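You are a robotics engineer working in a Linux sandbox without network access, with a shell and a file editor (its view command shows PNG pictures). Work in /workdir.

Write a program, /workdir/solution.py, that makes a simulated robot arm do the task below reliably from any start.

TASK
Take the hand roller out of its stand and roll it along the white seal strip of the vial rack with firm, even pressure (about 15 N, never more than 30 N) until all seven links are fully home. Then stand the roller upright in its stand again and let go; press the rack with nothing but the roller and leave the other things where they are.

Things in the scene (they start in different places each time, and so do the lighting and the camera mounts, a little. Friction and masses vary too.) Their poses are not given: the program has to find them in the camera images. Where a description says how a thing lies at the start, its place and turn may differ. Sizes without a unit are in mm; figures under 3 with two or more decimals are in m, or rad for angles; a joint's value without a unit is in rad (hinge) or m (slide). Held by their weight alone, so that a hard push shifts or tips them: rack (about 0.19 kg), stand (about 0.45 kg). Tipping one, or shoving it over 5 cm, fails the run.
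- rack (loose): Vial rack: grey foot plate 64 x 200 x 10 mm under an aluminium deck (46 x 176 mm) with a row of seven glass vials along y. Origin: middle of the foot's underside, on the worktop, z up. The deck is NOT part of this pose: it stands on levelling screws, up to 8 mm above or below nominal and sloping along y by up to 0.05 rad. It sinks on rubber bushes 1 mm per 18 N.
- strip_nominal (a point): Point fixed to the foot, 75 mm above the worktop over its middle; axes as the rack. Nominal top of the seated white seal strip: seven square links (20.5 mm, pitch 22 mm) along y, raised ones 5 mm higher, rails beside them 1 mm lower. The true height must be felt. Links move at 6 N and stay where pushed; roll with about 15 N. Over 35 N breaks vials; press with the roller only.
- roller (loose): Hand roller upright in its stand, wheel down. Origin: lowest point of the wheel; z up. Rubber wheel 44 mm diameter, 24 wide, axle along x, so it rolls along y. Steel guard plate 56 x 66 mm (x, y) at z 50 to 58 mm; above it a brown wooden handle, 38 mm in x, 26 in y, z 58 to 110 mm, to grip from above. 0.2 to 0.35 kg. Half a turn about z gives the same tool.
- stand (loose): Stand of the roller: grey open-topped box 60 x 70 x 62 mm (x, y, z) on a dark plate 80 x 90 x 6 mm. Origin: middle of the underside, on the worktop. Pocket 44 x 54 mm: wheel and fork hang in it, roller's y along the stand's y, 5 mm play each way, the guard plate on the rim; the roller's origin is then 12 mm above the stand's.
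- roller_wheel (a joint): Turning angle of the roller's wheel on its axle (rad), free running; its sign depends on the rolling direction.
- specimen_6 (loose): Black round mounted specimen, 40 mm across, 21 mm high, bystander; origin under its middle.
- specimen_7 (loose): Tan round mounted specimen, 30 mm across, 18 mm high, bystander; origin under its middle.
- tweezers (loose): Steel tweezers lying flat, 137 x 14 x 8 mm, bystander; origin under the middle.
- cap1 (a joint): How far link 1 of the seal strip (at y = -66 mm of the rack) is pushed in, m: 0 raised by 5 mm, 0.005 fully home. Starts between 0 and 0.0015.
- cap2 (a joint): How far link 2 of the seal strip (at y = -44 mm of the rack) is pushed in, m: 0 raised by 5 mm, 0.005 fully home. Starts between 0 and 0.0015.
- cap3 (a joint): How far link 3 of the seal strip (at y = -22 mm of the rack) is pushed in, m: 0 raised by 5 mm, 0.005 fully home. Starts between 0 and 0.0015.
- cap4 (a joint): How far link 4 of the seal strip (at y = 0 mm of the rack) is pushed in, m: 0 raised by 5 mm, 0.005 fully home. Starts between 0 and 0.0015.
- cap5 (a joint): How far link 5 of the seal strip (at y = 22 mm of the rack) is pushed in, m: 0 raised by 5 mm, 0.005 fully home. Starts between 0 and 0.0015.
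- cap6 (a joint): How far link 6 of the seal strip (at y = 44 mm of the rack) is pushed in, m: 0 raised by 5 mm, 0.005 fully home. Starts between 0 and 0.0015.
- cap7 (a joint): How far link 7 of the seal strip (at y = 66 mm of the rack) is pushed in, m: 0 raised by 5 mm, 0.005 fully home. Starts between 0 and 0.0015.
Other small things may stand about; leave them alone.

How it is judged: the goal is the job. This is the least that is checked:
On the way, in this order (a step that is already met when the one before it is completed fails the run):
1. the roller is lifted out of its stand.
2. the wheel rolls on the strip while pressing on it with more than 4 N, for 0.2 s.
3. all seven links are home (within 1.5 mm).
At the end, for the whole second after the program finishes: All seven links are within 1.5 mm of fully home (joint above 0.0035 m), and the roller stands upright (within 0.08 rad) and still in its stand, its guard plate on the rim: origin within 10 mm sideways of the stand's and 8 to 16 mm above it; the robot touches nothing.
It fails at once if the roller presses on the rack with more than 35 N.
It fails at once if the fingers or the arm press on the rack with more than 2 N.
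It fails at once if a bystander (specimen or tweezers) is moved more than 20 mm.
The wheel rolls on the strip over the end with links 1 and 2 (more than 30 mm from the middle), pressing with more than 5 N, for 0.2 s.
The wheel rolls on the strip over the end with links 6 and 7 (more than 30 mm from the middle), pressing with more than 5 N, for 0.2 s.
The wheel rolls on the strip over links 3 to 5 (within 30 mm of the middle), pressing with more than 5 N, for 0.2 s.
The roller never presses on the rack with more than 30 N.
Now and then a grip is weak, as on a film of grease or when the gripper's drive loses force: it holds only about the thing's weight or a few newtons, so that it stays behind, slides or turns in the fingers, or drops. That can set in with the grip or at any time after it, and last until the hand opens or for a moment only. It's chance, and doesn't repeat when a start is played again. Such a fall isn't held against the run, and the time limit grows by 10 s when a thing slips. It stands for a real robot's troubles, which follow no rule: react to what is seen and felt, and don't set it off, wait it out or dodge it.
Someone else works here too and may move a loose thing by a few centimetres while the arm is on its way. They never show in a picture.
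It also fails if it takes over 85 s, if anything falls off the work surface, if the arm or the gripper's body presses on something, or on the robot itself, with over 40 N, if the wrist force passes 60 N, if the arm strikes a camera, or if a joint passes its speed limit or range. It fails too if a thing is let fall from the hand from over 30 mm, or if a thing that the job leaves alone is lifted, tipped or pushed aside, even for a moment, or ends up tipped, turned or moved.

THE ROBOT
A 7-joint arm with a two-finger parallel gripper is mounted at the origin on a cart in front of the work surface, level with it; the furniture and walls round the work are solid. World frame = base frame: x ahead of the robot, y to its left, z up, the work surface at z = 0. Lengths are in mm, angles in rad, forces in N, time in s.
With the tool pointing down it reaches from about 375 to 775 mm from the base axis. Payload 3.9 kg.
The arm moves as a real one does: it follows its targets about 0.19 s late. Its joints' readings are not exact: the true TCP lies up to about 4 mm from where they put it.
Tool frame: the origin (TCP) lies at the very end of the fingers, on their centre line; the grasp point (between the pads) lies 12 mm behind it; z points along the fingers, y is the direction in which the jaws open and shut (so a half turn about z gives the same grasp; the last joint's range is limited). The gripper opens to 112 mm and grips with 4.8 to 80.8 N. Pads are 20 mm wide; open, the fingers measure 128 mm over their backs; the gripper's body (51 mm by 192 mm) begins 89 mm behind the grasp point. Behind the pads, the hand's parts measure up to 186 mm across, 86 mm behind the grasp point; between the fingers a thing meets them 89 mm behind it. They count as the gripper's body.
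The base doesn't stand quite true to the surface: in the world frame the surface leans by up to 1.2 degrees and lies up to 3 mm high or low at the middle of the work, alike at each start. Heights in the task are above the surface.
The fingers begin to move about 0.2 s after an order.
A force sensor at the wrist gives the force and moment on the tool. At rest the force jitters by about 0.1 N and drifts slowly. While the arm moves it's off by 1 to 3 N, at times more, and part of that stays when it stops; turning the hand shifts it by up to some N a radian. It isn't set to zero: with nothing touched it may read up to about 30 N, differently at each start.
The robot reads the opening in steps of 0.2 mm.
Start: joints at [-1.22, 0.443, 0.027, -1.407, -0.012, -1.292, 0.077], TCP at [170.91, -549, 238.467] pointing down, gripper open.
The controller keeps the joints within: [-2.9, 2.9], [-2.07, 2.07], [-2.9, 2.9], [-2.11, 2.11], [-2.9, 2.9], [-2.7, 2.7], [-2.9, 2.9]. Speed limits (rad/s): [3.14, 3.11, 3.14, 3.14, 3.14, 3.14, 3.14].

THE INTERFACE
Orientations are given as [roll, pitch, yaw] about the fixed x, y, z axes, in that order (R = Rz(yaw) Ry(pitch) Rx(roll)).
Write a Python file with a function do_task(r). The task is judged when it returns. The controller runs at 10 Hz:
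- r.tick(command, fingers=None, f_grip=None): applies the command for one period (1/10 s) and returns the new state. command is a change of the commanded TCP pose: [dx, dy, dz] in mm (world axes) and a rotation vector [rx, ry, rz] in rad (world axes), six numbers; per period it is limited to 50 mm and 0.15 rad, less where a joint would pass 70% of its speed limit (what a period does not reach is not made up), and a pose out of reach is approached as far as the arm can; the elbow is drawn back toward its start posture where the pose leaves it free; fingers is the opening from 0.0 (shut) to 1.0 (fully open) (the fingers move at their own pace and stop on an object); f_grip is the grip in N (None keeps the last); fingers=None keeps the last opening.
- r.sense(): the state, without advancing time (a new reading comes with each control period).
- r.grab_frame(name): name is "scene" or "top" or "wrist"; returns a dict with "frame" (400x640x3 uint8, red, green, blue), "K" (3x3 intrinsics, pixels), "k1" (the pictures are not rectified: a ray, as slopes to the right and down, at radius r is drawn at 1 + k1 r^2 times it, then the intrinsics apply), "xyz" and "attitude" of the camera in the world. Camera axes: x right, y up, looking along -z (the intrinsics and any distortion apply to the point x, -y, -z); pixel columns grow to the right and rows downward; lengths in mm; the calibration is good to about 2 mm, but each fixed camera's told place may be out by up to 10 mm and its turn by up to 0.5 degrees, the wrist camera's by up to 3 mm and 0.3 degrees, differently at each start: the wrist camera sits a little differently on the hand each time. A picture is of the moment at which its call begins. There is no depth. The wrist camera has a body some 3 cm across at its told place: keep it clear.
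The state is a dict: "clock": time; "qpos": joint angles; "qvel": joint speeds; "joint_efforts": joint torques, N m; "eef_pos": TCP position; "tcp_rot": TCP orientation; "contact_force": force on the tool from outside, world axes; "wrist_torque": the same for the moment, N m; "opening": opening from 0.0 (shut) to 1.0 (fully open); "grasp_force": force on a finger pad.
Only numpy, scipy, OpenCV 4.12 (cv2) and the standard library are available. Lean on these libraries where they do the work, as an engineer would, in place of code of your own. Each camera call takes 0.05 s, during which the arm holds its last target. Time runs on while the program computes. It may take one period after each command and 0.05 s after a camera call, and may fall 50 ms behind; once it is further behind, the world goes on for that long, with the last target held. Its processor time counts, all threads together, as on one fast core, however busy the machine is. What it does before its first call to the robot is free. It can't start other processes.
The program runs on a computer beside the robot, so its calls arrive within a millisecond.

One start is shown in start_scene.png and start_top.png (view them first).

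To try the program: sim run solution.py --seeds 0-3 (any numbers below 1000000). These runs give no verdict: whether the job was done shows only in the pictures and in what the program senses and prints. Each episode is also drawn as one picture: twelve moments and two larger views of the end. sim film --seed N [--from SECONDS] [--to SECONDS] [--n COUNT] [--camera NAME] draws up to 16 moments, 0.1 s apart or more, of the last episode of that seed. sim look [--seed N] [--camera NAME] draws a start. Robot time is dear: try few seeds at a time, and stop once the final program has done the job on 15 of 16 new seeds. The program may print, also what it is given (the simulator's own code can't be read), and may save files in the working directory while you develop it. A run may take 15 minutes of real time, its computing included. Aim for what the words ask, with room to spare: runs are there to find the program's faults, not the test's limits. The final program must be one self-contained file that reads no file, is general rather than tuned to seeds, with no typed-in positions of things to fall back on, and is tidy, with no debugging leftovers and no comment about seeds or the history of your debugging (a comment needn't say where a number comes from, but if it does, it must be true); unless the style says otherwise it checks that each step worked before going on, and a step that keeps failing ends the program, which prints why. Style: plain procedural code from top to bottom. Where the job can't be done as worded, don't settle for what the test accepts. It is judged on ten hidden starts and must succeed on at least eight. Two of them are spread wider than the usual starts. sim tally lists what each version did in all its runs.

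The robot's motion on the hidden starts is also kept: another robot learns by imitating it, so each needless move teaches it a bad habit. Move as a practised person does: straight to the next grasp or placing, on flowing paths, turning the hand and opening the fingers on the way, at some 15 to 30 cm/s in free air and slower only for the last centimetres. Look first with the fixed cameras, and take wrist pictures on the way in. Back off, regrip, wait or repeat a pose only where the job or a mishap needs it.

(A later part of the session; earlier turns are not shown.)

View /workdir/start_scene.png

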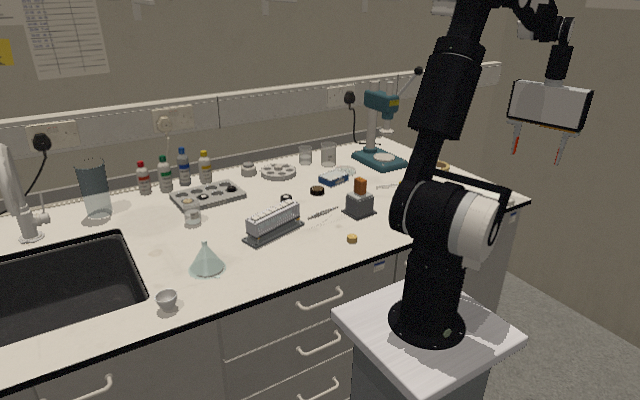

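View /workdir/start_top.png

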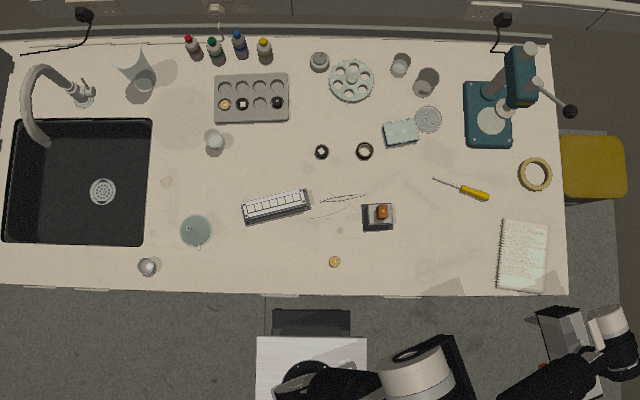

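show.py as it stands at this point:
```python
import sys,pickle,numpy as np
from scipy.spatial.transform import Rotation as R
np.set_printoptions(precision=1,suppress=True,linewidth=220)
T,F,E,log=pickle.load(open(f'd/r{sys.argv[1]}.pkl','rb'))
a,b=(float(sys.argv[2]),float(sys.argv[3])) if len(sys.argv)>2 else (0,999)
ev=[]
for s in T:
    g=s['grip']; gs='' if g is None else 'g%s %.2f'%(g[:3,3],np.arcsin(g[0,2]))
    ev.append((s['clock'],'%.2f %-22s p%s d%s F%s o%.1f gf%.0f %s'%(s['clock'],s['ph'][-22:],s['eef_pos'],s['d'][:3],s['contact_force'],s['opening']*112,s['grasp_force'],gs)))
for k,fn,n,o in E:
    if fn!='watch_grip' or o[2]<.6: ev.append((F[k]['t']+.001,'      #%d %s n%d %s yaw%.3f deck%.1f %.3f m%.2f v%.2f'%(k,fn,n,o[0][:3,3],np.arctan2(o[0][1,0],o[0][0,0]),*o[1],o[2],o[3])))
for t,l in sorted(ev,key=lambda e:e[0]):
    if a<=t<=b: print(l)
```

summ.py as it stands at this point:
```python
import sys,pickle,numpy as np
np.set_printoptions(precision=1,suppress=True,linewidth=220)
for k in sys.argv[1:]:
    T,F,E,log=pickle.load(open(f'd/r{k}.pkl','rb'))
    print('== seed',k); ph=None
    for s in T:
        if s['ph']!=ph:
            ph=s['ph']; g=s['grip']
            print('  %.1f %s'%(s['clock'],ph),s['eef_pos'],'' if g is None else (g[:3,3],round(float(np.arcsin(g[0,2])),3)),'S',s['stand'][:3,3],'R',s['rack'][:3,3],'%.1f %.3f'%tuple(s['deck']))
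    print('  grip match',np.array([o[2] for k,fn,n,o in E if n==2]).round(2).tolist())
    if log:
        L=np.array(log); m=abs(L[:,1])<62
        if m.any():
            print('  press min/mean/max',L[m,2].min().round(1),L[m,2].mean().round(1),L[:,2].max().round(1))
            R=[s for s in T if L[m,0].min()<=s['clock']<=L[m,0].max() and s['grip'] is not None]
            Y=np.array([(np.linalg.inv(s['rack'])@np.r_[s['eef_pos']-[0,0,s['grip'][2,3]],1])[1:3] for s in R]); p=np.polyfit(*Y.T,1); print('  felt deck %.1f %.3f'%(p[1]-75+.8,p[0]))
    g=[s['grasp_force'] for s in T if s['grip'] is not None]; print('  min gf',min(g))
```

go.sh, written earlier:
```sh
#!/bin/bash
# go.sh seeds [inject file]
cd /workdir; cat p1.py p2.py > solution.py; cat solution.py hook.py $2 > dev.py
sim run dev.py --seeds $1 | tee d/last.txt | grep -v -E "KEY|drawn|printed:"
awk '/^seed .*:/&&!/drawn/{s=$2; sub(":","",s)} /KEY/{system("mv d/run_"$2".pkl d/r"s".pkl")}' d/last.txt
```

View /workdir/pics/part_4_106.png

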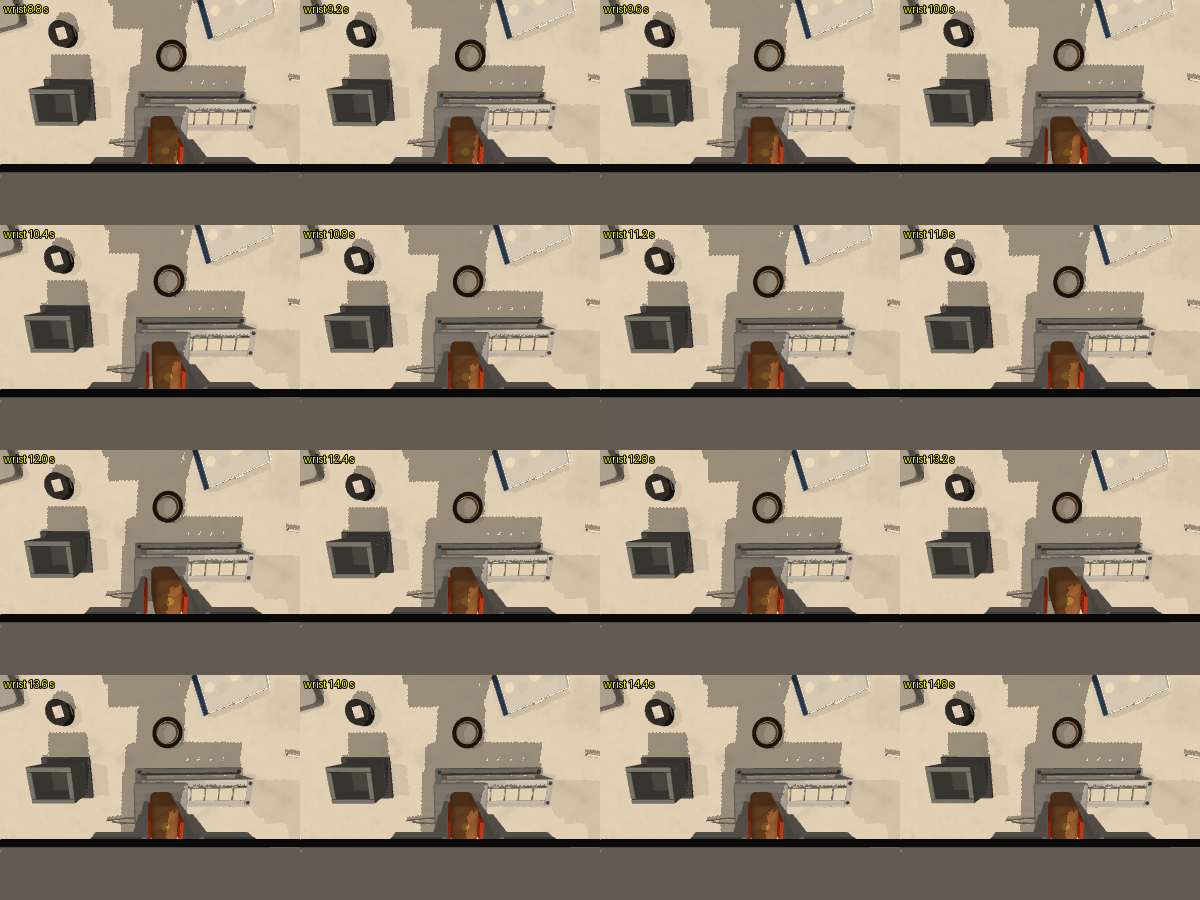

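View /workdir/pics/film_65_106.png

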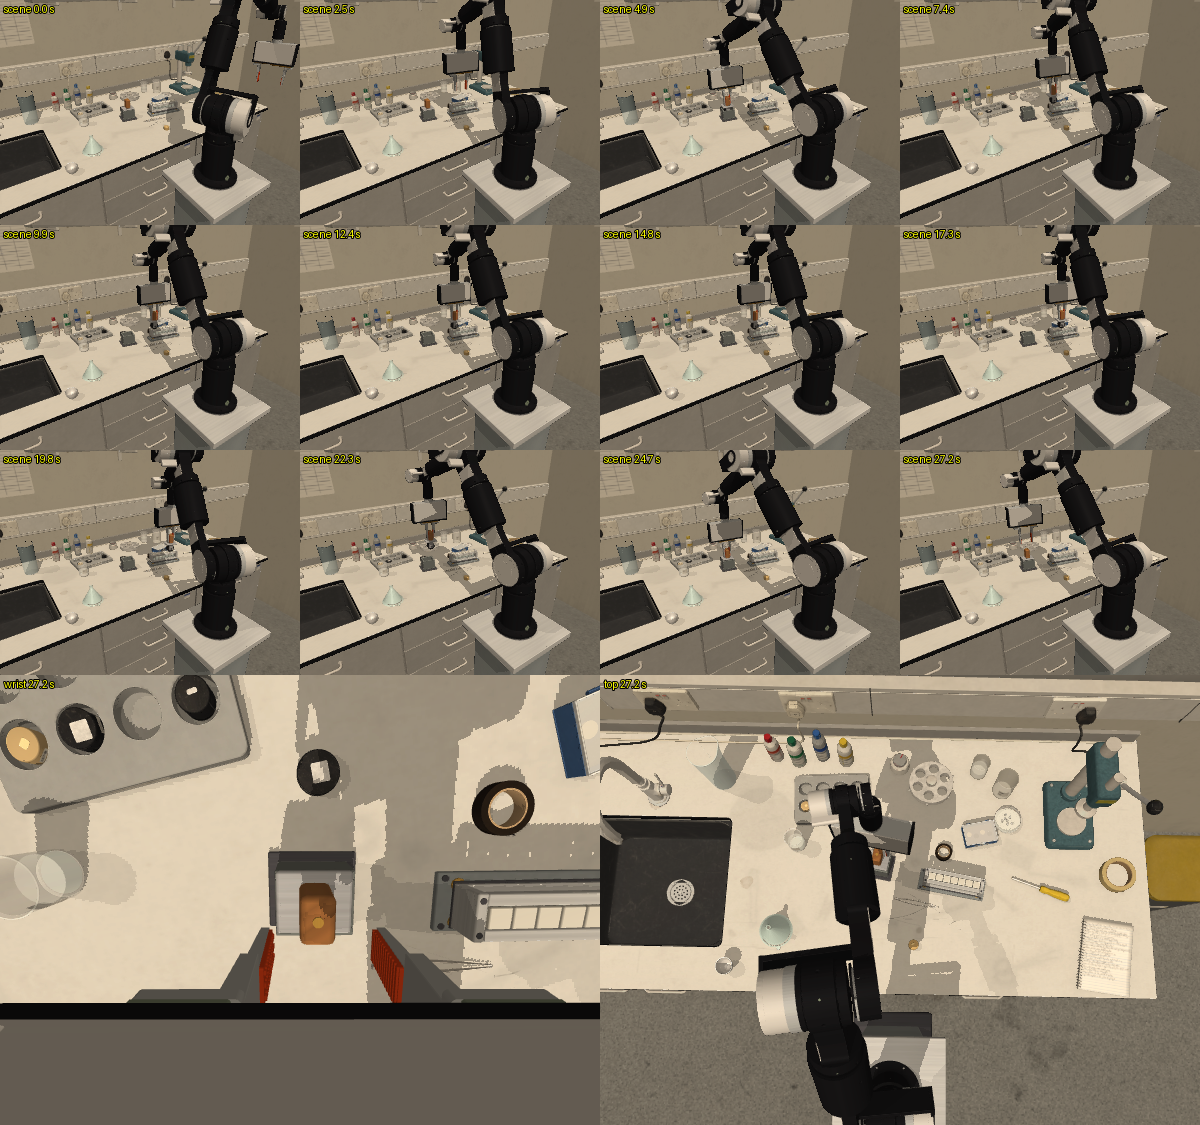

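```bash
cd /workdir && ./go.sh 106; python3 show.py 106 7.5 15
```

```text
seed 106: ran (20.78 s, 0.13 s of it while the program computed)
  peaks (forces smoothed over 0.04 s; joint_speed as a share of its limit): {'wrist_N': 15.41, 'joint_speed': 0.18}
    done: all links pressed home, roller back in its stand
1 run
7.53 press_strip/touch_down p[ 610.5 -103.8  144.4] d[ 0.   0.  -1.1] F[ 1.2 -1.9  3.7] o25.6 gf65 g[ 1.4  0.8 73. ] -0.02
7.63 press_strip/roll       p[ 610.8 -103.8  143.7] d[-0.  -0.3 -0.6] F[-0.2 -2.4  4. ] o25.6 gf65 g[ 1.4  0.8 73. ] -0.02
7.73 press_strip/roll       p[ 610.9 -103.9  143.1] d[-0.1 -0.6 -0.6] F[ 0.3 -2.1  3.8] o25.6 gf65 g[ 1.4  0.8 73. ] -0.02
      #16 fit_roller n2 [ 610.3 -104.8   69.8] yaw-0.167 deck0.0 0.000 m0.94 v0.89
      #16 fit_roller n3 [ 610.5 -104.9   70.1] yaw-0.167 deck0.0 0.000 m0.77 v0.92
      #16 locate n18 [ 601.5 -174.7    2.1] yaw-0.163 deck-6.7 0.011 m0.78 v0.69
7.88 press_strip/roll       p[ 610.8 -104.3  142.4] d[-0.1 -0.9 -0.6] F[ 0.9 -2.2  3.8] o25.6 gf65 g[ 1.4  0.8 73. ] -0.02
7.98 press_strip/roll       p[ 610.8 -104.8  141.9] d[-0.1 -0.6 -0.6] F[-0.2 -1.9  3.9] o25.6 gf65 g[ 1.4  0.8 73. ] -0.02
8.08 press_strip/roll       p[ 610.8 -105.5  141.4] d[-0.1 -0.6 -0.6] F[-0.8 -2.3  3.7] o25.6 gf65 g[ 1.4  0.8 73. ] -0.02
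8.18 press_strip/roll       p[ 610.9 -106.1  140.9] d[-0.1 -0.6 -0.6] F[-1.2 -1.8  4.1] o25.6 gf65 g[ 1.4  0.8 73. ] -0.02
8.28 press_strip/roll       p[ 611.  -106.3  140.5] d[-0.1 -0.6 -0.6] F[-1.6 -0.1  6.3] o25.6 gf65 g[ 1.4  0.8 73. ] -0.02
      #17 fit_roller n2 [ 610.3 -107.2   66.8] yaw-0.167 deck0.0 0.000 m0.95 v0.89
      #17 fit_roller n3 [ 610.5 -107.3   67. ] yaw-0.167 deck0.0 0.000 m0.77 v0.93
      #17 locate n18 [ 601.4 -174.7    2.1] yaw-0.163 deck-6.7 0.011 m0.77 v0.69
8.43 press_strip/roll       p[ 611.1 -106.5  140.1] d[-0.1 -0.9 -0.3] F[-2.   1.7  9.7] o25.6 gf65 g[ 1.4  0.8 73. ] -0.02
8.53 press_strip/roll       p[ 611.1 -106.7  140. ] d[-0.1 -0.9  0.1] F[-2.2  2.1 10.9] o25.6 gf65 g[ 1.4  0.8 73. ] -0.02
8.63 press_strip/roll       p[ 611.1 -106.9  139.9] d[-0.2 -1.2 -0. ] F[-2.2  2.6 11.5] o25.6 gf65 g[ 1.4  0.8 73. ] -0.02
8.73 press_strip/roll       p[ 610.9 -107.3  139.9] d[-0.2 -1.5 -0.1] F[-2.1  2.7 12.4] o25.6 gf65 g[ 1.4  0.8 73. ] -0.02
8.83 press_strip/roll       p[ 610.8 -107.9  139.8] d[-0.3 -1.8 -0. ] F[-2.   2.1 12.9] o25.6 gf65 g[ 1.4  0.8 73. ] -0.02
      #18 fit_roller n2 [ 610.3 -108.7   66.2] yaw-0.164 deck0.0 0.000 m0.97 v0.89
      #18 fit_roller n3 [ 610.5 -108.7   66.4] yaw-0.165 deck0.0 0.000 m0.80 v0.93
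      #18 locate n18 [ 601.6 -174.5    2.1] yaw-0.165 deck-6.7 0.011 m0.77 v0.68
8.98 press_strip/roll       p[ 610.6 -108.9  139.7] d[-0.5 -3.1 -0.1] F[-1.7  1.8 12.9] o25.6 gf65 g[ 1.4  0.8 73. ] -0.02
9.08 press_strip/roll       p[ 610.7 -109.4  139.8] d[-0.4 -2.4 -0.1] F[-2.3  1.5 12.7] o25.6 gf65 g[ 1.4  0.8 73. ] -0.02
9.18 press_strip/roll       p[ 610.5 -111.2  139.8] d[-0.4 -2.7 -0.1] F[-1.9  1.1 13.1] o25.6 gf65 g[ 1.4  0.8 73. ] -0.02
9.28 press_strip/roll       p[ 610.1 -114.2  139.8] d[-0.4 -2.7 -0. ] F[-1.7 -0.  12.1] o25.6 gf65 g[ 1.4  0.8 73. ] -0.02
9.38 press_strip/roll       p[ 609.6 -117.5  139.7] d[-0.4 -2.7 -0.2] F[-1.8 -1.7 11.5] o25.6 gf65 g[ 1.4  0.8 73. ] -0.02
      #19 fit_roller n2 [ 609.1 -118.5   66.5] yaw-0.158 deck0.0 0.000 m0.98 v0.89
      #19 fit_roller n3 [ 609.4 -118.4   66.7] yaw-0.158 deck0.0 0.000 m0.78 v0.92
      #19 locate n18 [ 601.5 -174.4    2.1] yaw-0.163 deck-6.7 0.011 m0.77 v0.66
9.53 press_strip/roll       p[ 608.9 -121.9  139.6] d[-0.7 -4.  -0.2] F[-1.7 -1.7 12.2] o25.6 gf65 g[ 1.4  0.8 73. ] -0.02
9.63 press_strip/roll       p[ 608.5 -124.6  139.5] d[-0.4 -2.7 -0.1] F[-1.5 -1.8 12.1] o25.6 gf65 g[ 1.4  0.8 73. ] -0.02
9.73 press_strip/roll       p[ 608.1 -127.4  139.5] d[-0.4 -2.7 -0.1] F[-1.7 -1.5 12.8] o25.6 gf65 g[ 1.4  0.8 73. ] -0.02
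9.83 press_strip/roll       p[ 607.8 -129.8  139.4] d[-0.4 -2.7 -0.1] F[-1.2  0.9 14. ] o25.6 gf65 g[ 1.4  0.8 73. ] -0.02
9.93 press_strip/roll       p[ 607.7 -131.   139.4] d[-0.4 -2.7  0. ] F[-1.7  1.5 14.9] o25.6 gf65 g[ 1.4  0.8 73. ] -0.02
      #20 fit_roller n2 [ 607.2 -131.9   66.2] yaw-0.159 deck0.0 0.000 m0.98 v0.89
      #20 fit_roller n3 [ 607.3 -131.9   66.5] yaw-0.159 deck0.0 0.000 m0.82 v0.92
      #20 locate n18 [ 601.6 -174.     2.1] yaw-0.165 deck-6.7 0.011 m0.73 v0.75
10.08 press_strip/roll       p[ 607.1 -134.9  139.4] d[-0.7 -4.   0. ] F[-1.2  0.  14. ] o25.6 gf65 g[ 1.4  0.8 73. ] -0.02
10.18 press_strip/roll       p[ 606.7 -138.1  139.4] d[-0.4 -2.7 -0.1] F[-1.4 -0.7 13.2] o25.6 gf65 g[ 1.4  0.8 73. ] -0.02
10.28 press_strip/roll       p[ 606.1 -141.6  139.3] d[-0.4 -2.7 -0.1] F[-1.2 -1.3 12.5] o25.6 gf65 g[ 1.4  0.8 73. ] -0.02
10.38 press_strip/roll       p[ 605.7 -144.7  139.2] d[-0.4 -2.7 -0.1] F[-1.6 -2.4 13.3] o25.6 gf65 g[ 1.4  0.8 73. ] -0.02
10.48 press_strip/roll       p[ 605.2 -147.6  139.2] d[-0.4 -2.7 -0. ] F[-1.8 -1.9 14. ] o25.6 gf65 g[ 1.4  0.8 73. ] -0.02
      #21 fit_roller n2 [ 604.9 -148.6   66.2] yaw-0.161 deck0.0 0.000 m0.99 v0.89
      #21 fit_roller n3 [ 605.  -148.7   66.6] yaw-0.161 deck0.0 0.000 m0.80 v0.92
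      #21 locate n18 [ 601.5 -173.7    2. ] yaw-0.165 deck-6.7 0.011 m0.75 v0.78
10.63 press_strip/roll       p[ 604.9 -150.5  139.1] d[-0.7 -4.  -0. ] F[-2.2  1.7 15.3] o25.6 gf65 g[ 1.4  0.8 73. ] -0.02
10.73 press_strip/roll       p[ 604.8 -152.   139.1] d[-0.4 -2.7  0.1] F[-2.1  2.5 15.6] o25.6 gf65 g[ 1.4  0.8 73. ] -0.02
10.83 press_strip/roll       p[ 604.6 -154.6  139.1] d[-0.4 -2.7  0.1] F[-2.2  0.6 14.7] o25.6 gf65 g[ 1.4  0.8 73. ] -0.02
10.93 press_strip/roll       p[ 604.2 -158.   139.1] d[-0.4 -2.7 -0. ] F[-2.  -0.6 13.5] o25.6 gf65 g[ 1.4  0.8 73. ] -0.02
11.03 press_strip/roll       p[ 603.7 -161.4  139. ] d[-0.4 -2.7 -0.1] F[-2.3 -2.1 13. ] o25.6 gf65 g[ 1.4  0.8 73. ] -0.02
      #22 fit_roller n2 [ 603.4 -162.3   65.8] yaw-0.160 deck0.0 0.000 m0.99 v0.89
      #22 fit_roller n3 [ 603.6 -162.4   66. ] yaw-0.160 deck0.0 0.000 m0.79 v0.93
      #22 locate n18 [ 601.3 -173.7    2. ] yaw-0.164 deck-6.7 0.011 m0.63 v0.73
11.18 press_strip/roll       p[ 603.  -165.6  138.9] d[-0.7 -4.  -0.1] F[-2.1 -1.5 13.4] o25.6 gf65 g[ 1.4  0.8 73. ] -0.02
11.28 press_strip/roll       p[ 602.7 -168.2  138.9] d[-0.4 -2.7 -0. ] F[-1.7 -1.5 13.4] o25.6 gf65 g[ 1.4  0.8 73. ] -0.02
11.38 press_strip/roll       p[ 602.3 -171.3  138.8] d[-0.4 -2.7 -0. ] F[-3.2 -1.3 13.7] o25.6 gf65 g[ 1.4  0.8 73. ] -0.02
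11.48 press_strip/roll       p[ 602.2 -173.   138.8] d[-0.4 -2.7  0. ] F[-2.9  3.2 14.8] o25.6 gf65 g[ 1.4  0.8 73. ] -0.02
11.58 press_strip/roll       p[ 602.  -175.4  138.7] d[-0.4 -2.7  0.1] F[-2.7  1.9 14.4] o25.6 gf65 g[ 1.4  0.8 73. ] -0.02
      #23 fit_roller n2 [ 601.8 -176.2   65.9] yaw-0.160 deck0.0 0.000 m0.98 v0.89
      #23 fit_roller n3 [ 602.  -176.2   66.4] yaw-0.159 deck0.0 0.000 m0.86 v0.92
      #23 locate n18 [ 601.2 -173.6    2. ] yaw-0.164 deck-6.7 0.011 m0.64 v0.73
11.73 press_strip/roll       p[ 601.8 -179.2  138.7] d[-0.7 -4.  -0. ] F[-2.8 -0.  13.7] o25.6 gf65 g[ 1.4  0.8 73. ] -0.02
11.83 press_strip/roll       p[ 601.6 -182.   138.7] d[-0.4 -2.7 -0. ] F[-2.2 -0.6 13.5] o25.6 gf65 g[ 1.4  0.8 73. ] -0.02
11.93 press_strip/roll       p[ 601.  -185.6  138.7] d[-0.4 -2.7 -0. ] F[-1.9 -1.7 12.1] o25.6 gf65 g[ 1.4  0.8 73. ] -0.02
12.03 press_strip/roll       p[ 600.5 -188.6  138.7] d[-0.4 -2.7 -0.1] F[-2.6 -1.9 12. ] o25.6 gf65 g[ 1.4  0.8 73. ] -0.02
12.13 press_strip/roll       p[ 600.  -191.4  138.6] d[-0.4 -2.7 -0.1] F[-2.  -2.1 12.7] o25.6 gf65 g[ 1.4  0.8 73. ] -0.02
      #24 fit_roller n2 [ 600.  -192.3   65.7] yaw-0.161 deck0.0 0.000 m0.98 v0.89
      #24 fit_roller n3 [ 600.2 -192.4   66.1] yaw-0.161 deck0.0 0.000 m0.82 v0.92
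      #24 locate n18 [ 601.1 -173.4    2. ] yaw-0.164 deck-6.7 0.011 m0.66 v0.73
12.28 press_strip/roll       p[ 599.5 -195.1  138.5] d[-0.7 -4.  -0. ] F[-1.9 -1.1 12.6] o25.6 gf65 g[ 1.4  0.8 73. ] -0.02
12.38 press_strip/roll       p[ 599.2 -197.   138.5] d[-0.4 -2.7 -0.1] F[-1.1  2.  12.6] o25.6 gf65 g[ 1.4  0.8 73. ] -0.02
12.48 press_strip/roll       p[ 598.8 -199.8  138.5] d[-0.4 -2.7 -0.1] F[-1.5  0.2 13. ] o25.6 gf65 g[ 1.4  0.8 73. ] -0.02
12.58 press_strip/roll       p[ 598.3 -202.7  138.4] d[-0.4 -2.7 -0. ] F[-1.6 -0.3 12.5] o25.6 gf65 g[ 1.4  0.8 73. ] -0.02
12.68 press_strip/roll       p[ 597.9 -205.6  138.3] d[-0.4 -2.7 -0.1] F[-1.7 -2.  12.3] o25.6 gf65 g[ 1.4  0.8 73. ] -0.02
      #25 fit_roller n2 [ 597.8 -206.5   65.6] yaw-0.160 deck0.0 0.000 m0.98 v0.89
      #25 fit_roller n3 [ 598.1 -206.6   65.9] yaw-0.160 deck0.0 0.000 m0.78 v0.92
      #25 locate n18 [ 601.1 -172.5    2. ] yaw-0.168 deck-6.7 0.011 m0.63 v0.71
12.83 press_strip/roll       p[ 597.3 -209.5  138.3] d[-0.7 -4.  -0.1] F[-1.9 -1.8 13. ] o25.6 gf65 g[ 1.4  0.8 73. ] -0.02
12.93 press_strip/roll       p[ 596.9 -212.   138.2] d[-0.4 -2.7 -0. ] F[-2.2 -1.8 12.6] o25.6 gf65 g[ 1.4  0.8 73. ] -0.02
13.03 press_strip/roll       p[ 596.4 -214.9  138.2] d[-0.4 -2.7 -0.1] F[-1.5 -2.2 12.8] o25.6 gf65 g[ 1.4  0.8 73. ] -0.02
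13.13 press_strip/roll       p[ 596.  -217.2  138.1] d[-0.4 -2.7 -0. ] F[-0.8  2.2 13.4] o25.6 gf65 g[ 1.4  0.8 73. ] -0.02
13.23 press_strip/roll       p[ 595.7 -219.6  138.1] d[-0.4 -2.7  0. ] F[-0.6  1.4 13.2] o25.6 gf65 g[ 1.4  0.8 73. ] -0.02
      #26 fit_roller n2 [ 595.7 -220.5   65.3] yaw-0.161 deck0.0 0.000 m0.97 v0.89
      #26 fit_roller n3 [ 595.9 -220.5   65.6] yaw-0.161 deck0.0 0.000 m0.77 v0.92
      #26 locate n18 [ 601.2 -171.8    2. ] yaw-0.169 deck-6.7 0.011 m0.63 v0.63
13.38 press_strip/roll       p[ 595.2 -223.5  138. ] d[-0.7 -4.  -0.1] F[-1.4  0.5 12.4] o25.6 gf65 g[ 1.4  0.8 73. ] -0.02
13.48 press_strip/roll       p[ 594.8 -226.3  138. ] d[-0.5 -2.7 -0.1] F[-1.3 -1.3 12.3] o25.6 gf65 g[ 1.4  0.8 73. ] -0.02
13.58 press_strip/roll       p[ 594.3 -229.4  137.8] d[-0.5 -2.7 -0.1] F[-1.7 -1.9 12.2] o25.6 gf65 g[ 1.4  0.8 73. ] -0.02
13.68 press_strip/roll       p[ 593.8 -232.4  137.8] d[-0.5 -2.7 -0.1] F[-1.9 -2.1 12.2] o25.6 gf65 g[ 1.4  0.8 73. ] -0.02
13.78 press_strip/roll       p[ 593.3 -235.1  137.7] d[-0.5 -2.7 -0.1] F[-1.  -2.1 12.8] o25.6 gf65 g[ 1.4  0.8 73. ] -0.02
13.88 put_back/lift_off      p[ 592.8 -237.8  137.8] d[0.  0.  5.5] F[-0.9 -2.6 10.5] o25.6 gf65 g[ 1.4  0.8 73. ] -0.02
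13.98 put_back/lift_off      p[ 592.3 -239.4  138.7] d[0.  0.  5.5] F[ 0.5 -2.5  1. ] o25.6 gf65 g[ 1.4  0.8 73. ] -0.02
14.08 put_back/lift_off      p[ 589.6 -240.2  140.2] d[0.  0.  5.5] F[-0.5 -2.1 -2.2] o25.6 gf65 g[ 1.4  0.8 73. ] -0.02
14.18 put_back/lift_off      p[ 587.9 -242.2  142.8] d[0.  0.  5.5] F[-0.5 -2.5 -3. ] o25.6 gf65 g[ 1.4  0.8 73. ] -0.02
      #27 fit_roller n2 [ 586.9 -242.9   69.6] yaw-0.168 deck0.0 0.000 m0.94 v0.89
      #27 fit_roller n3 [ 587.1 -242.9   69.9] yaw-0.168 deck0.0 0.000 m0.78 v0.92
14.33 put_back/carry         p[ 587.  -244.9  152. ] d[ 0.   0.  21.2] F[ 0.5 -2.3 -2.9] o25.6 gf65 g[ 1.4  0.8 73. ] -0.02
      #28 fit_roller n2 [ 586.  -245.7   78.9] yaw-0.170 deck0.0 0.000 m0.92 v0.89
      #28 fit_roller n3 [ 586.2 -245.8   79.2] yaw-0.170 deck0.0 0.000 m0.77 v0.92
14.48 put_back/carry         p[ 588.  -244.6  170.1] d[ 4.  17.7 12.1] F[-0.4 -2.3 -2.2] o25.6 gf65 g[ 1.4  0.8 73. ] -0.02
14.58 put_back/carry         p[ 588.4 -241.3  181.6] d[ 4.4 19.2  3.3] F[-1.3 -5.4 -0.9] o25.6 gf65 g[ 1.4  0.8 73. ] -0.02
      #29 fit_roller n2 [ 587.7 -242.2  108.7] yaw-0.177 deck0.0 0.000 m0.92 v0.89
      #29 fit_roller n3 [ 587.8 -242.3  108.9] yaw-0.177 deck0.0 0.000 m0.78 v0.92
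14.73 put_back/carry         p[ 594.1 -219.5  192.2] d[ 9.3 40.7 -4.4] F[-1.  -3.8 -1.7] o25.6 gf65 g[ 1.4  0.8 73. ] -0.02
14.83 put_back/carry         p[ 601.6 -197.1  194.7] d[ 6.2 27.3 -1.6] F[-1.1 -4.1 -0.3] o25.6 gf65 g[ 1.4  0.8 73. ] -0.02
      #30 fit_roller n2 [ 601.4 -198.1  121. ] yaw-0.180 deck0.0 0.000 m0.95 v0.89
      #30 fit_roller n3 [ 601.5 -198.2  121.3] yaw-0.180 deck0.0 0.000 m0.80 v0.93
      #30 locate n4 [653.9  53.3   6.1] yaw-0.173 deck0.0 0.000 m0.84 v1.00
14.98 put_back/carry         p[ 610.  -155.7  192.9] d[ 9.4 40.9 -1.6] F[-0.8 -2.8 -2. ] o25.6 gf65 g[ 1.4  0.8 73. ] -0.02
```

```bash
cd /workdir && python3 - <<'E'
import pickle
for k in range(2,23):
    T=pickle.load(open(f'd/r{k}.pkl','rb'))[0]
    idx=[i for i,s in enumerate(T) if 'regrip' in s['ph'] and 'regrip' not in T[i-1]['ph']]
    for i in idx:
        print(k,'%.1f'%T[i]['clock'],T[i]['ph'],' '.join('%.0f/%.0f'%(s['opening']*112,s['grasp_force']) for s in T[i-3:i+18]))
E
```

```bash
cd /workdir && sim run solution.py --seeds 110-115 | grep -v drawn
```

```text
14 9.9 press_strip/roll/regrip/stop_pushing 26/65 26/65 26/65 26/65 26/65 26/65 31/0 33/0 33/0 33/0 33/0 33/0 33/0 26/62 26/65 26/65 26/65 26/65 26/65 26/65 26/65
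15 6.5 press_strip/roll/regrip/stop_pushing 26/65 26/23 26/21 26/22 26/21 26/21 31/0 33/0 33/0 33/0 33/0 33/0 26/61 26/64 26/37 26/37 26/37 26/37 26/37 26/37 26/37
15 9.4 press_strip/roll/regrip/stop_pushing 26/37 26/37 26/38 26/37 26/37 26/37 31/1 33/0 33/0 33/0 33/0 33/0 26/63 26/65 26/65 26/65 26/65 26/65 26/65 26/65 26/65
16 11.7 press_strip/roll/regrip/stop_pushing 26/65 26/65 26/65 26/65 26/65 26/65 31/0 33/0 33/0 33/0 33/0 33/0 26/63 26/65 26/65 26/65 26/65 26/65 26/65 26/65 26/65
19 7.2 press_strip/roll/regrip/stop_pushing 26/65 26/65 26/65 26/65 26/65 26/65 31/0 33/0 33/0 33/0 33/0 26/65 26/64 26/64 26/64 26/64 26/64 26/64 26/64 26/64 26/64
```

```text
seed 110: ran (21.64 s, 0.14 s of it while the program computed)
  peaks (forces smoothed over 0.04 s; joint_speed as a share of its limit): {'wrist_N': 17.22, 'joint_speed': 0.23}
  printed:
    done: all links pressed home, roller back in its stand
seed 111: ran (20.32 s, 0.17 s of it while the program computed)
  peaks (forces smoothed over 0.04 s; joint_speed as a share of its limit): {'wrist_N': 16.13, 'joint_speed': 0.27}
  printed:
    done: all links pressed home, roller back in its stand
seed 112: ran (21.54 s, 0.14 s of it while the program computed)
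  peaks (forces smoothed over 0.04 s; joint_speed as a share of its limit): {'wrist_N': 16.08, 'joint_speed': 0.21}
  printed:
    at 4.4 s: the grip is weak or slipping, gripping again
    done: all links pressed home, roller back in its stand
seed 113: ran (26.04 s, 0.14 s of it while the program computed)
  peaks (forces smoothed over 0.04 s; joint_speed as a share of its limit): {'wrist_N': 16.14, 'joint_speed': 0.21}
  printed:
    at 6.6 s: the grip is weak or slipping, gripping again
    at 7.8 s: the grip is weak or slipping, gripping again
    at 12.5 s: the grip is weak or slipping, gripping again
    at 14.4 s: the grip is weak or slipping, gripping again
    done: all links pressed home, roller back in its stand
seed 114: ran (20.97 s, 0.12 s of it while the program computed)
  peaks (forces smoothed over 0.04 s; joint_speed as a share of its limit): {'wrist_N': 22.07, 'joint_speed': 0.2}
  printed:
    done: all links pressed home, roller back in its stand
seed 115: ran (22.23 s, 0.13 s of it while the program computed)
  peaks (forces smoothed over 0.04 s; joint_speed as a share of its limit): {'wrist_N': 17.99, 'joint_speed': 0.23}
  printed:
    done: all links pressed home, roller back in its stand
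6 run
```

```bash
cd /workdir && python3 - <<'E'
import cv2,glob,numpy as np
ims=[]
for k in range(100,116):
    f=sorted(glob.glob(f'pics/film_*_{k}.png'))[0]; im=cv2.imread(f)
    a=im[675+130:675+330,200:440]; b=cv2.resize(im[675+110:675+330,720:1080],(327,200))
    t=np.hstack([a,b]); cv2.putText(t,str(k),(3,18),0,.6,(0,0,255),2); ims.append(t)
cv2.imwrite('d/o.png',np.vstack([np.hstack(ims[i:i+3]+[np.zeros_like(ims[0])]*(3-len(ims[i:i+3]))) for i in range(0,16,3)]))
E
sim film --seed 113 --from 11.2 --to 17.2 --n 16 --camera wrist; ./go.sh 113; python3 summ.py 113
```

View /workdir/d/o.png

```text
picture: /workdir/pics/part_5_113.png
seed 113: ran (20.33 s, 0.13 s of it while the program computed)
  peaks (forces smoothed over 0.04 s; joint_speed as a share of its limit): {'wrist_N': 14.05, 'joint_speed': 0.21}
    done: all links pressed home, roller back in its stand
1 run
== seed 113
  0.3 take_roller [ 170.9 -548.6  237.8]  S [632.5 -42.3   0. ] R [442.3 183.8   0. ] 0.0 0.000
  3.5 take_roller/close_on [624.2 -45.7  87.9]  S [625.2 -45.6   6.3] R [442.3 183.8   0. ] 0.0 0.000
  4.1 press_strip/lift_off [623.3 -44.6  86. ] (array([ 1.5,  1. , 69.7]), -0.007) S [625.2 -45.6   6.3] R [442.3 183.8   0. ] 0.0 0.000
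  4.5 press_strip/carry [623.  -44.6 100.7] (array([ 1.5,  1. , 69.7]), -0.007) S [625.2 -45.6   6.3] R [442.3 183.8   0. ] 0.0 0.000
  6.0 press_strip/touch_down [458.8 113.  173.2] (array([ 1.5,  1. , 69.7]), -0.007) S [625.2 -45.6   6.3] R [435.1 182.9  -3.9] -3.8 -0.012
  7.6 press_strip/roll [451.3 115.7 139.2] (array([ 1.5,  1. , 69.7]), -0.007) S [625.2 -45.6   6.3] R [435.5 184.2  -5.5] -3.7 -0.009
  13.7 put_back/lift_off [413.9 250.6 133.7] (array([ 0.8,  1. , 69.3]), 0.001) S [625.2 -45.6   6.3] R [435.5 184.2  -5.5] -3.7 -0.009
  14.1 put_back/carry [412.2 252.3 151.1] (array([ 0.8,  1. , 69.3]), 0.001) S [625.2 -45.6   6.3] R [435.5 184.2  -5.5] -3.7 -0.009
  15.9 put_back/seat_roller [619.2 -39.9 172.7] (array([ 0.8,  1. , 69.3]), 0.001) S [626.1 -45.3   4.6] R [435.5 184.2  -5.5] -3.7 -0.009
  18.2 put_back/seat_roller/let_go [622.1 -43.6  85. ]  S [625.2 -45.1   5.2] R [435.5 184.2  -5.5] -3.7 -0.009
  18.5 put_back [621.9 -43.6  84.1]  S [625.2 -45.1   5.2] R [435.5 184.2  -5.5] -3.7 -0.009
  grip match [0.58, 0.43, 0.52, 0.69, 0.93, 0.93, 0.93, 0.93, 0.93, 0.93, 0.93, 0.93, 0.93, 0.93, 0.93, 0.93, 0.93, 0.93, 0.93, 0.93, 0.93, 0.93, 0.93, 0.93, 0.93, 0.92, 0.93, 0.92, 0.93, 0.93, 0.93, 0.95, 0.95, 0.92, 0.92, 0.93, 0.93, 0.93, 0.93, 0.93, 0.78]
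  press min/mean/max 13.5 15.0 16.6
  felt deck -3.4 -0.003
  min gf 64.99485969543457
```

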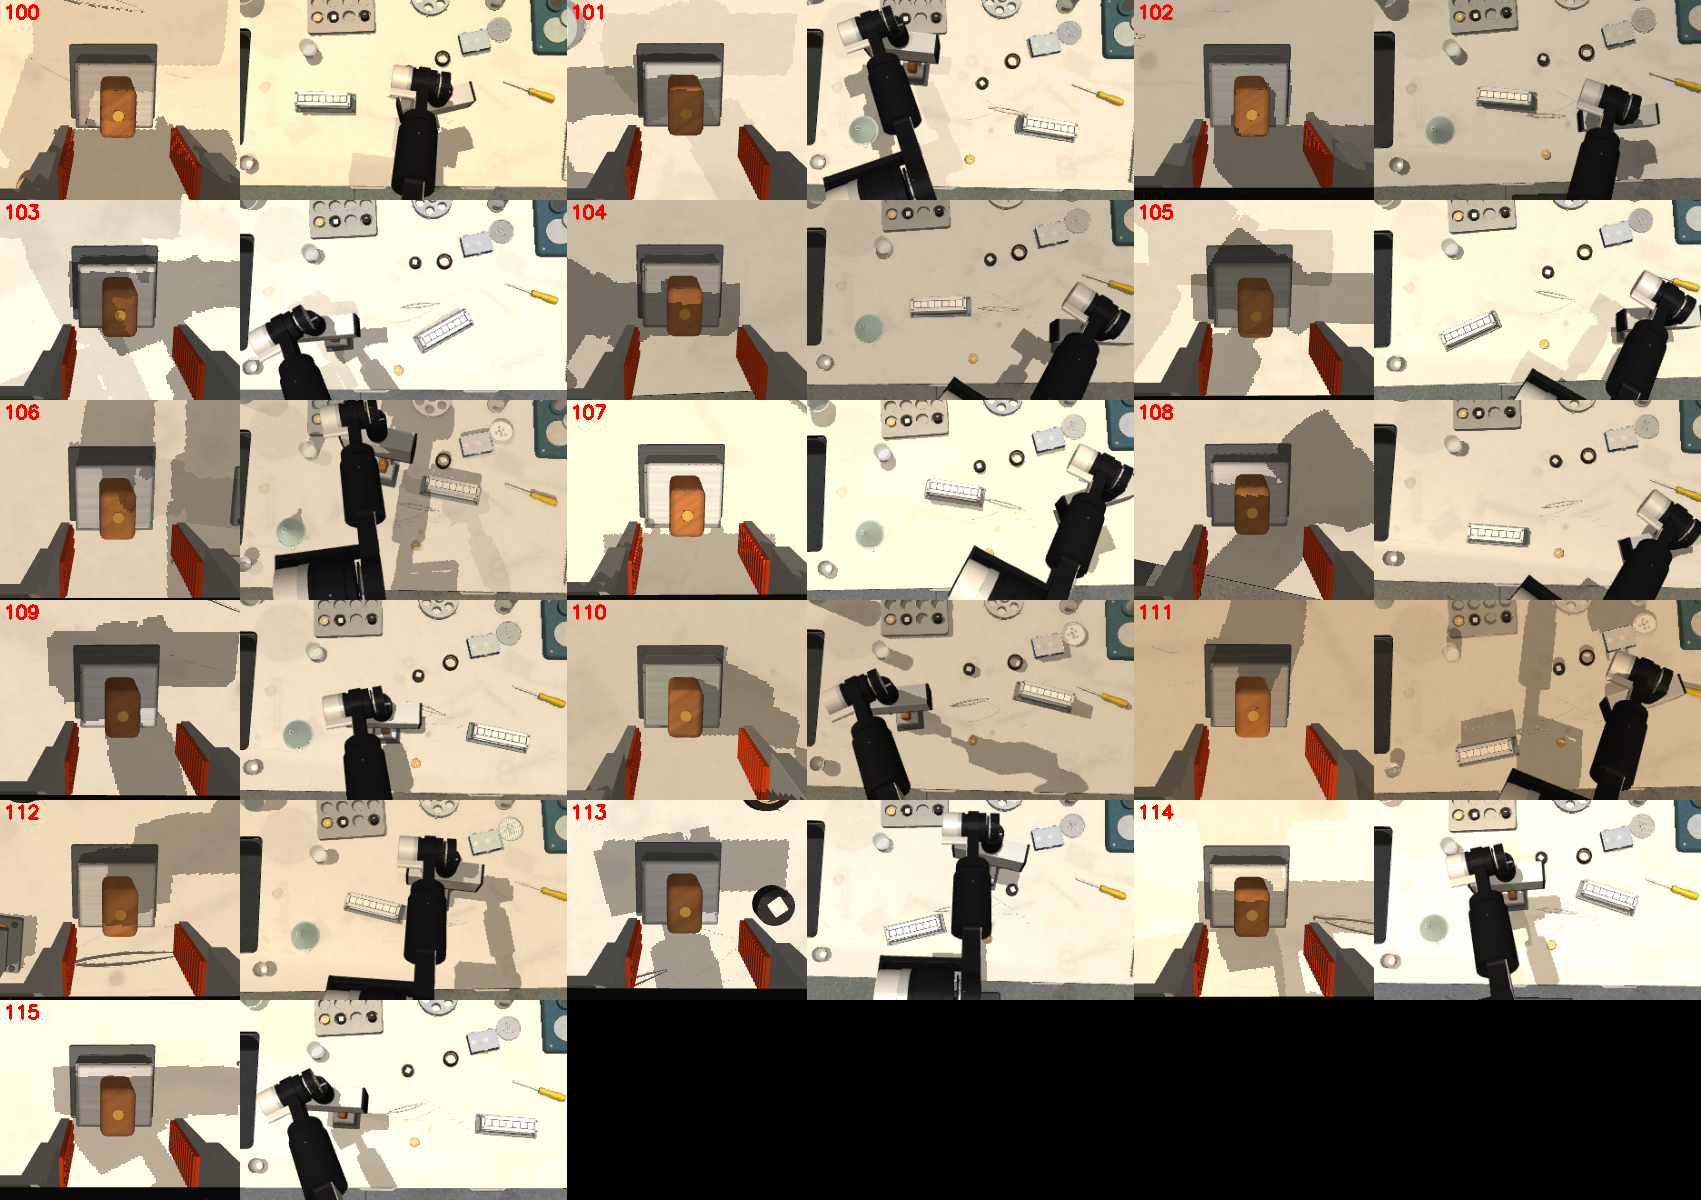

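View /workdir/pics/part_5_113.png

```bash
cd /workdir && sim tally | tail -6; cat p1.py p2.py | cmp - solution.py && echo same; grep -n -i -E "seed|debug|todo|open\(|pickle" solution.py
```

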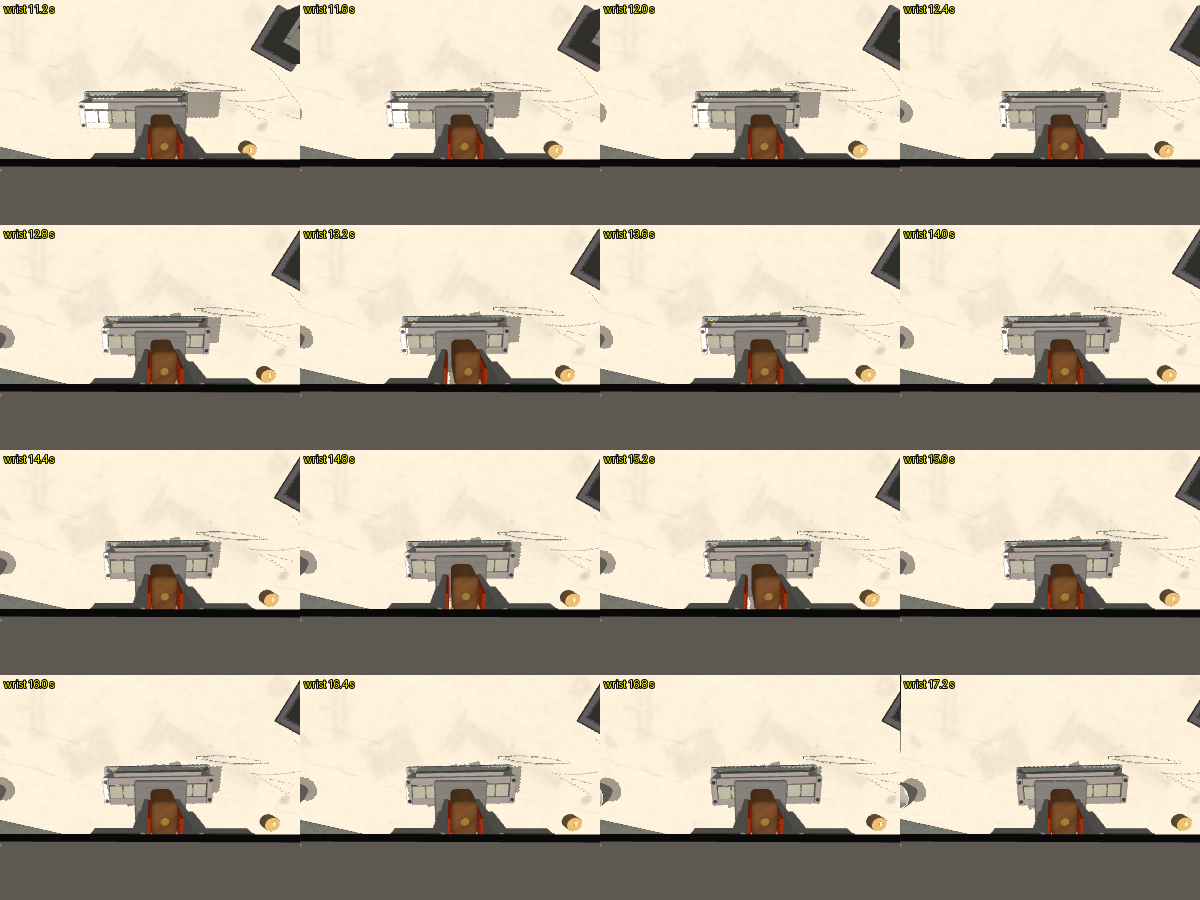

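```text
version 9, dev.py: 2 runs, on seeds 0-1; peak wrist force 32 N, highest fall 85 mm, largest shift of a thing to be left alone 0 mm
version 10, dev.py: 6 runs, on seeds 17-22; peak wrist force 34 N, highest fall 90 mm, largest shift of a thing to be left alone 8 mm
version 11, dev.py: 3 runs, on seeds 23-25; peak wrist force 35 N, highest fall 84 mm, largest shift of a thing to be left alone 0 mm
version 12, dev.py: 1 runs, on seeds 23; peak wrist force 14 N, highest fall 1 mm, largest shift of a thing to be left alone 0 mm
version 13, solution.py as it stands: 16 runs, on seeds 100-115; peak wrist force 24 N, highest fall 0 mm, largest shift of a thing to be left alone 0 mm
version 14, dev.py: 2 runs, on seeds 106,113; peak wrist force 15 N, highest fall 0 mm, largest shift of a thing to be left alone 0 mm
same
```

```bash
cd /workdir && ./go.sh 105; python3 summ.py 105 | grep -E "press m|felt"; python3 - <<'E'
import pickle,numpy as np
T=pickle.load(open('/workdir/d/r105.pkl','rb'))[0]
z=np.median([s['contact_force'] for s in T if s['ph']=='take_roller'],axis=0); m={}
for s in T: m[s['ph']]=max(m.get(s['ph'],0),np.linalg.norm(s['contact_force']-z))
for k,v in m.items(): print(k,round(v,1))
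E
sim tally | tail -3
```

```text
seed 105: ran (21.41 s, 0.06 s of it while the program computed)
  peaks (forces smoothed over 0.04 s; joint_speed as a share of its limit): {'wrist_N': 22.78, 'joint_speed': 0.24}; upsets: ['rack was moved 29 mm at 5.4 s']
    done: all links pressed home, roller back in its stand
1 run
  press min/mean/max 13.9 15.1 16.8
  felt deck -7.3 0.008
take_roller 1.9
take_roller/close_on 2.6
press_strip/lift_off 3.6
press_strip/carry 3.9
press_strip/touch_down 4.9
press_strip/roll 15.4
put_back/lift_off 10.6
put_back/carry 4.7
put_back/seat_roller 7.0
put_back/seat_roller/let_go 25.2
put_back 2.4
version 12, dev.py: 1 runs, on seeds 23; peak wrist force 14 N, highest fall 1 mm, largest shift of a thing to be left alone 0 mm
version 13, solution.py as it stands: 16 runs, on seeds 100-115; peak wrist force 24 N, highest fall 0 mm, largest shift of a thing to be left alone 0 mm
version 14, dev.py: 3 runs, on seeds 105-106,113; peak wrist force 23 N, highest fall 0 mm, largest shift of a thing to be left alone 0 mm
```

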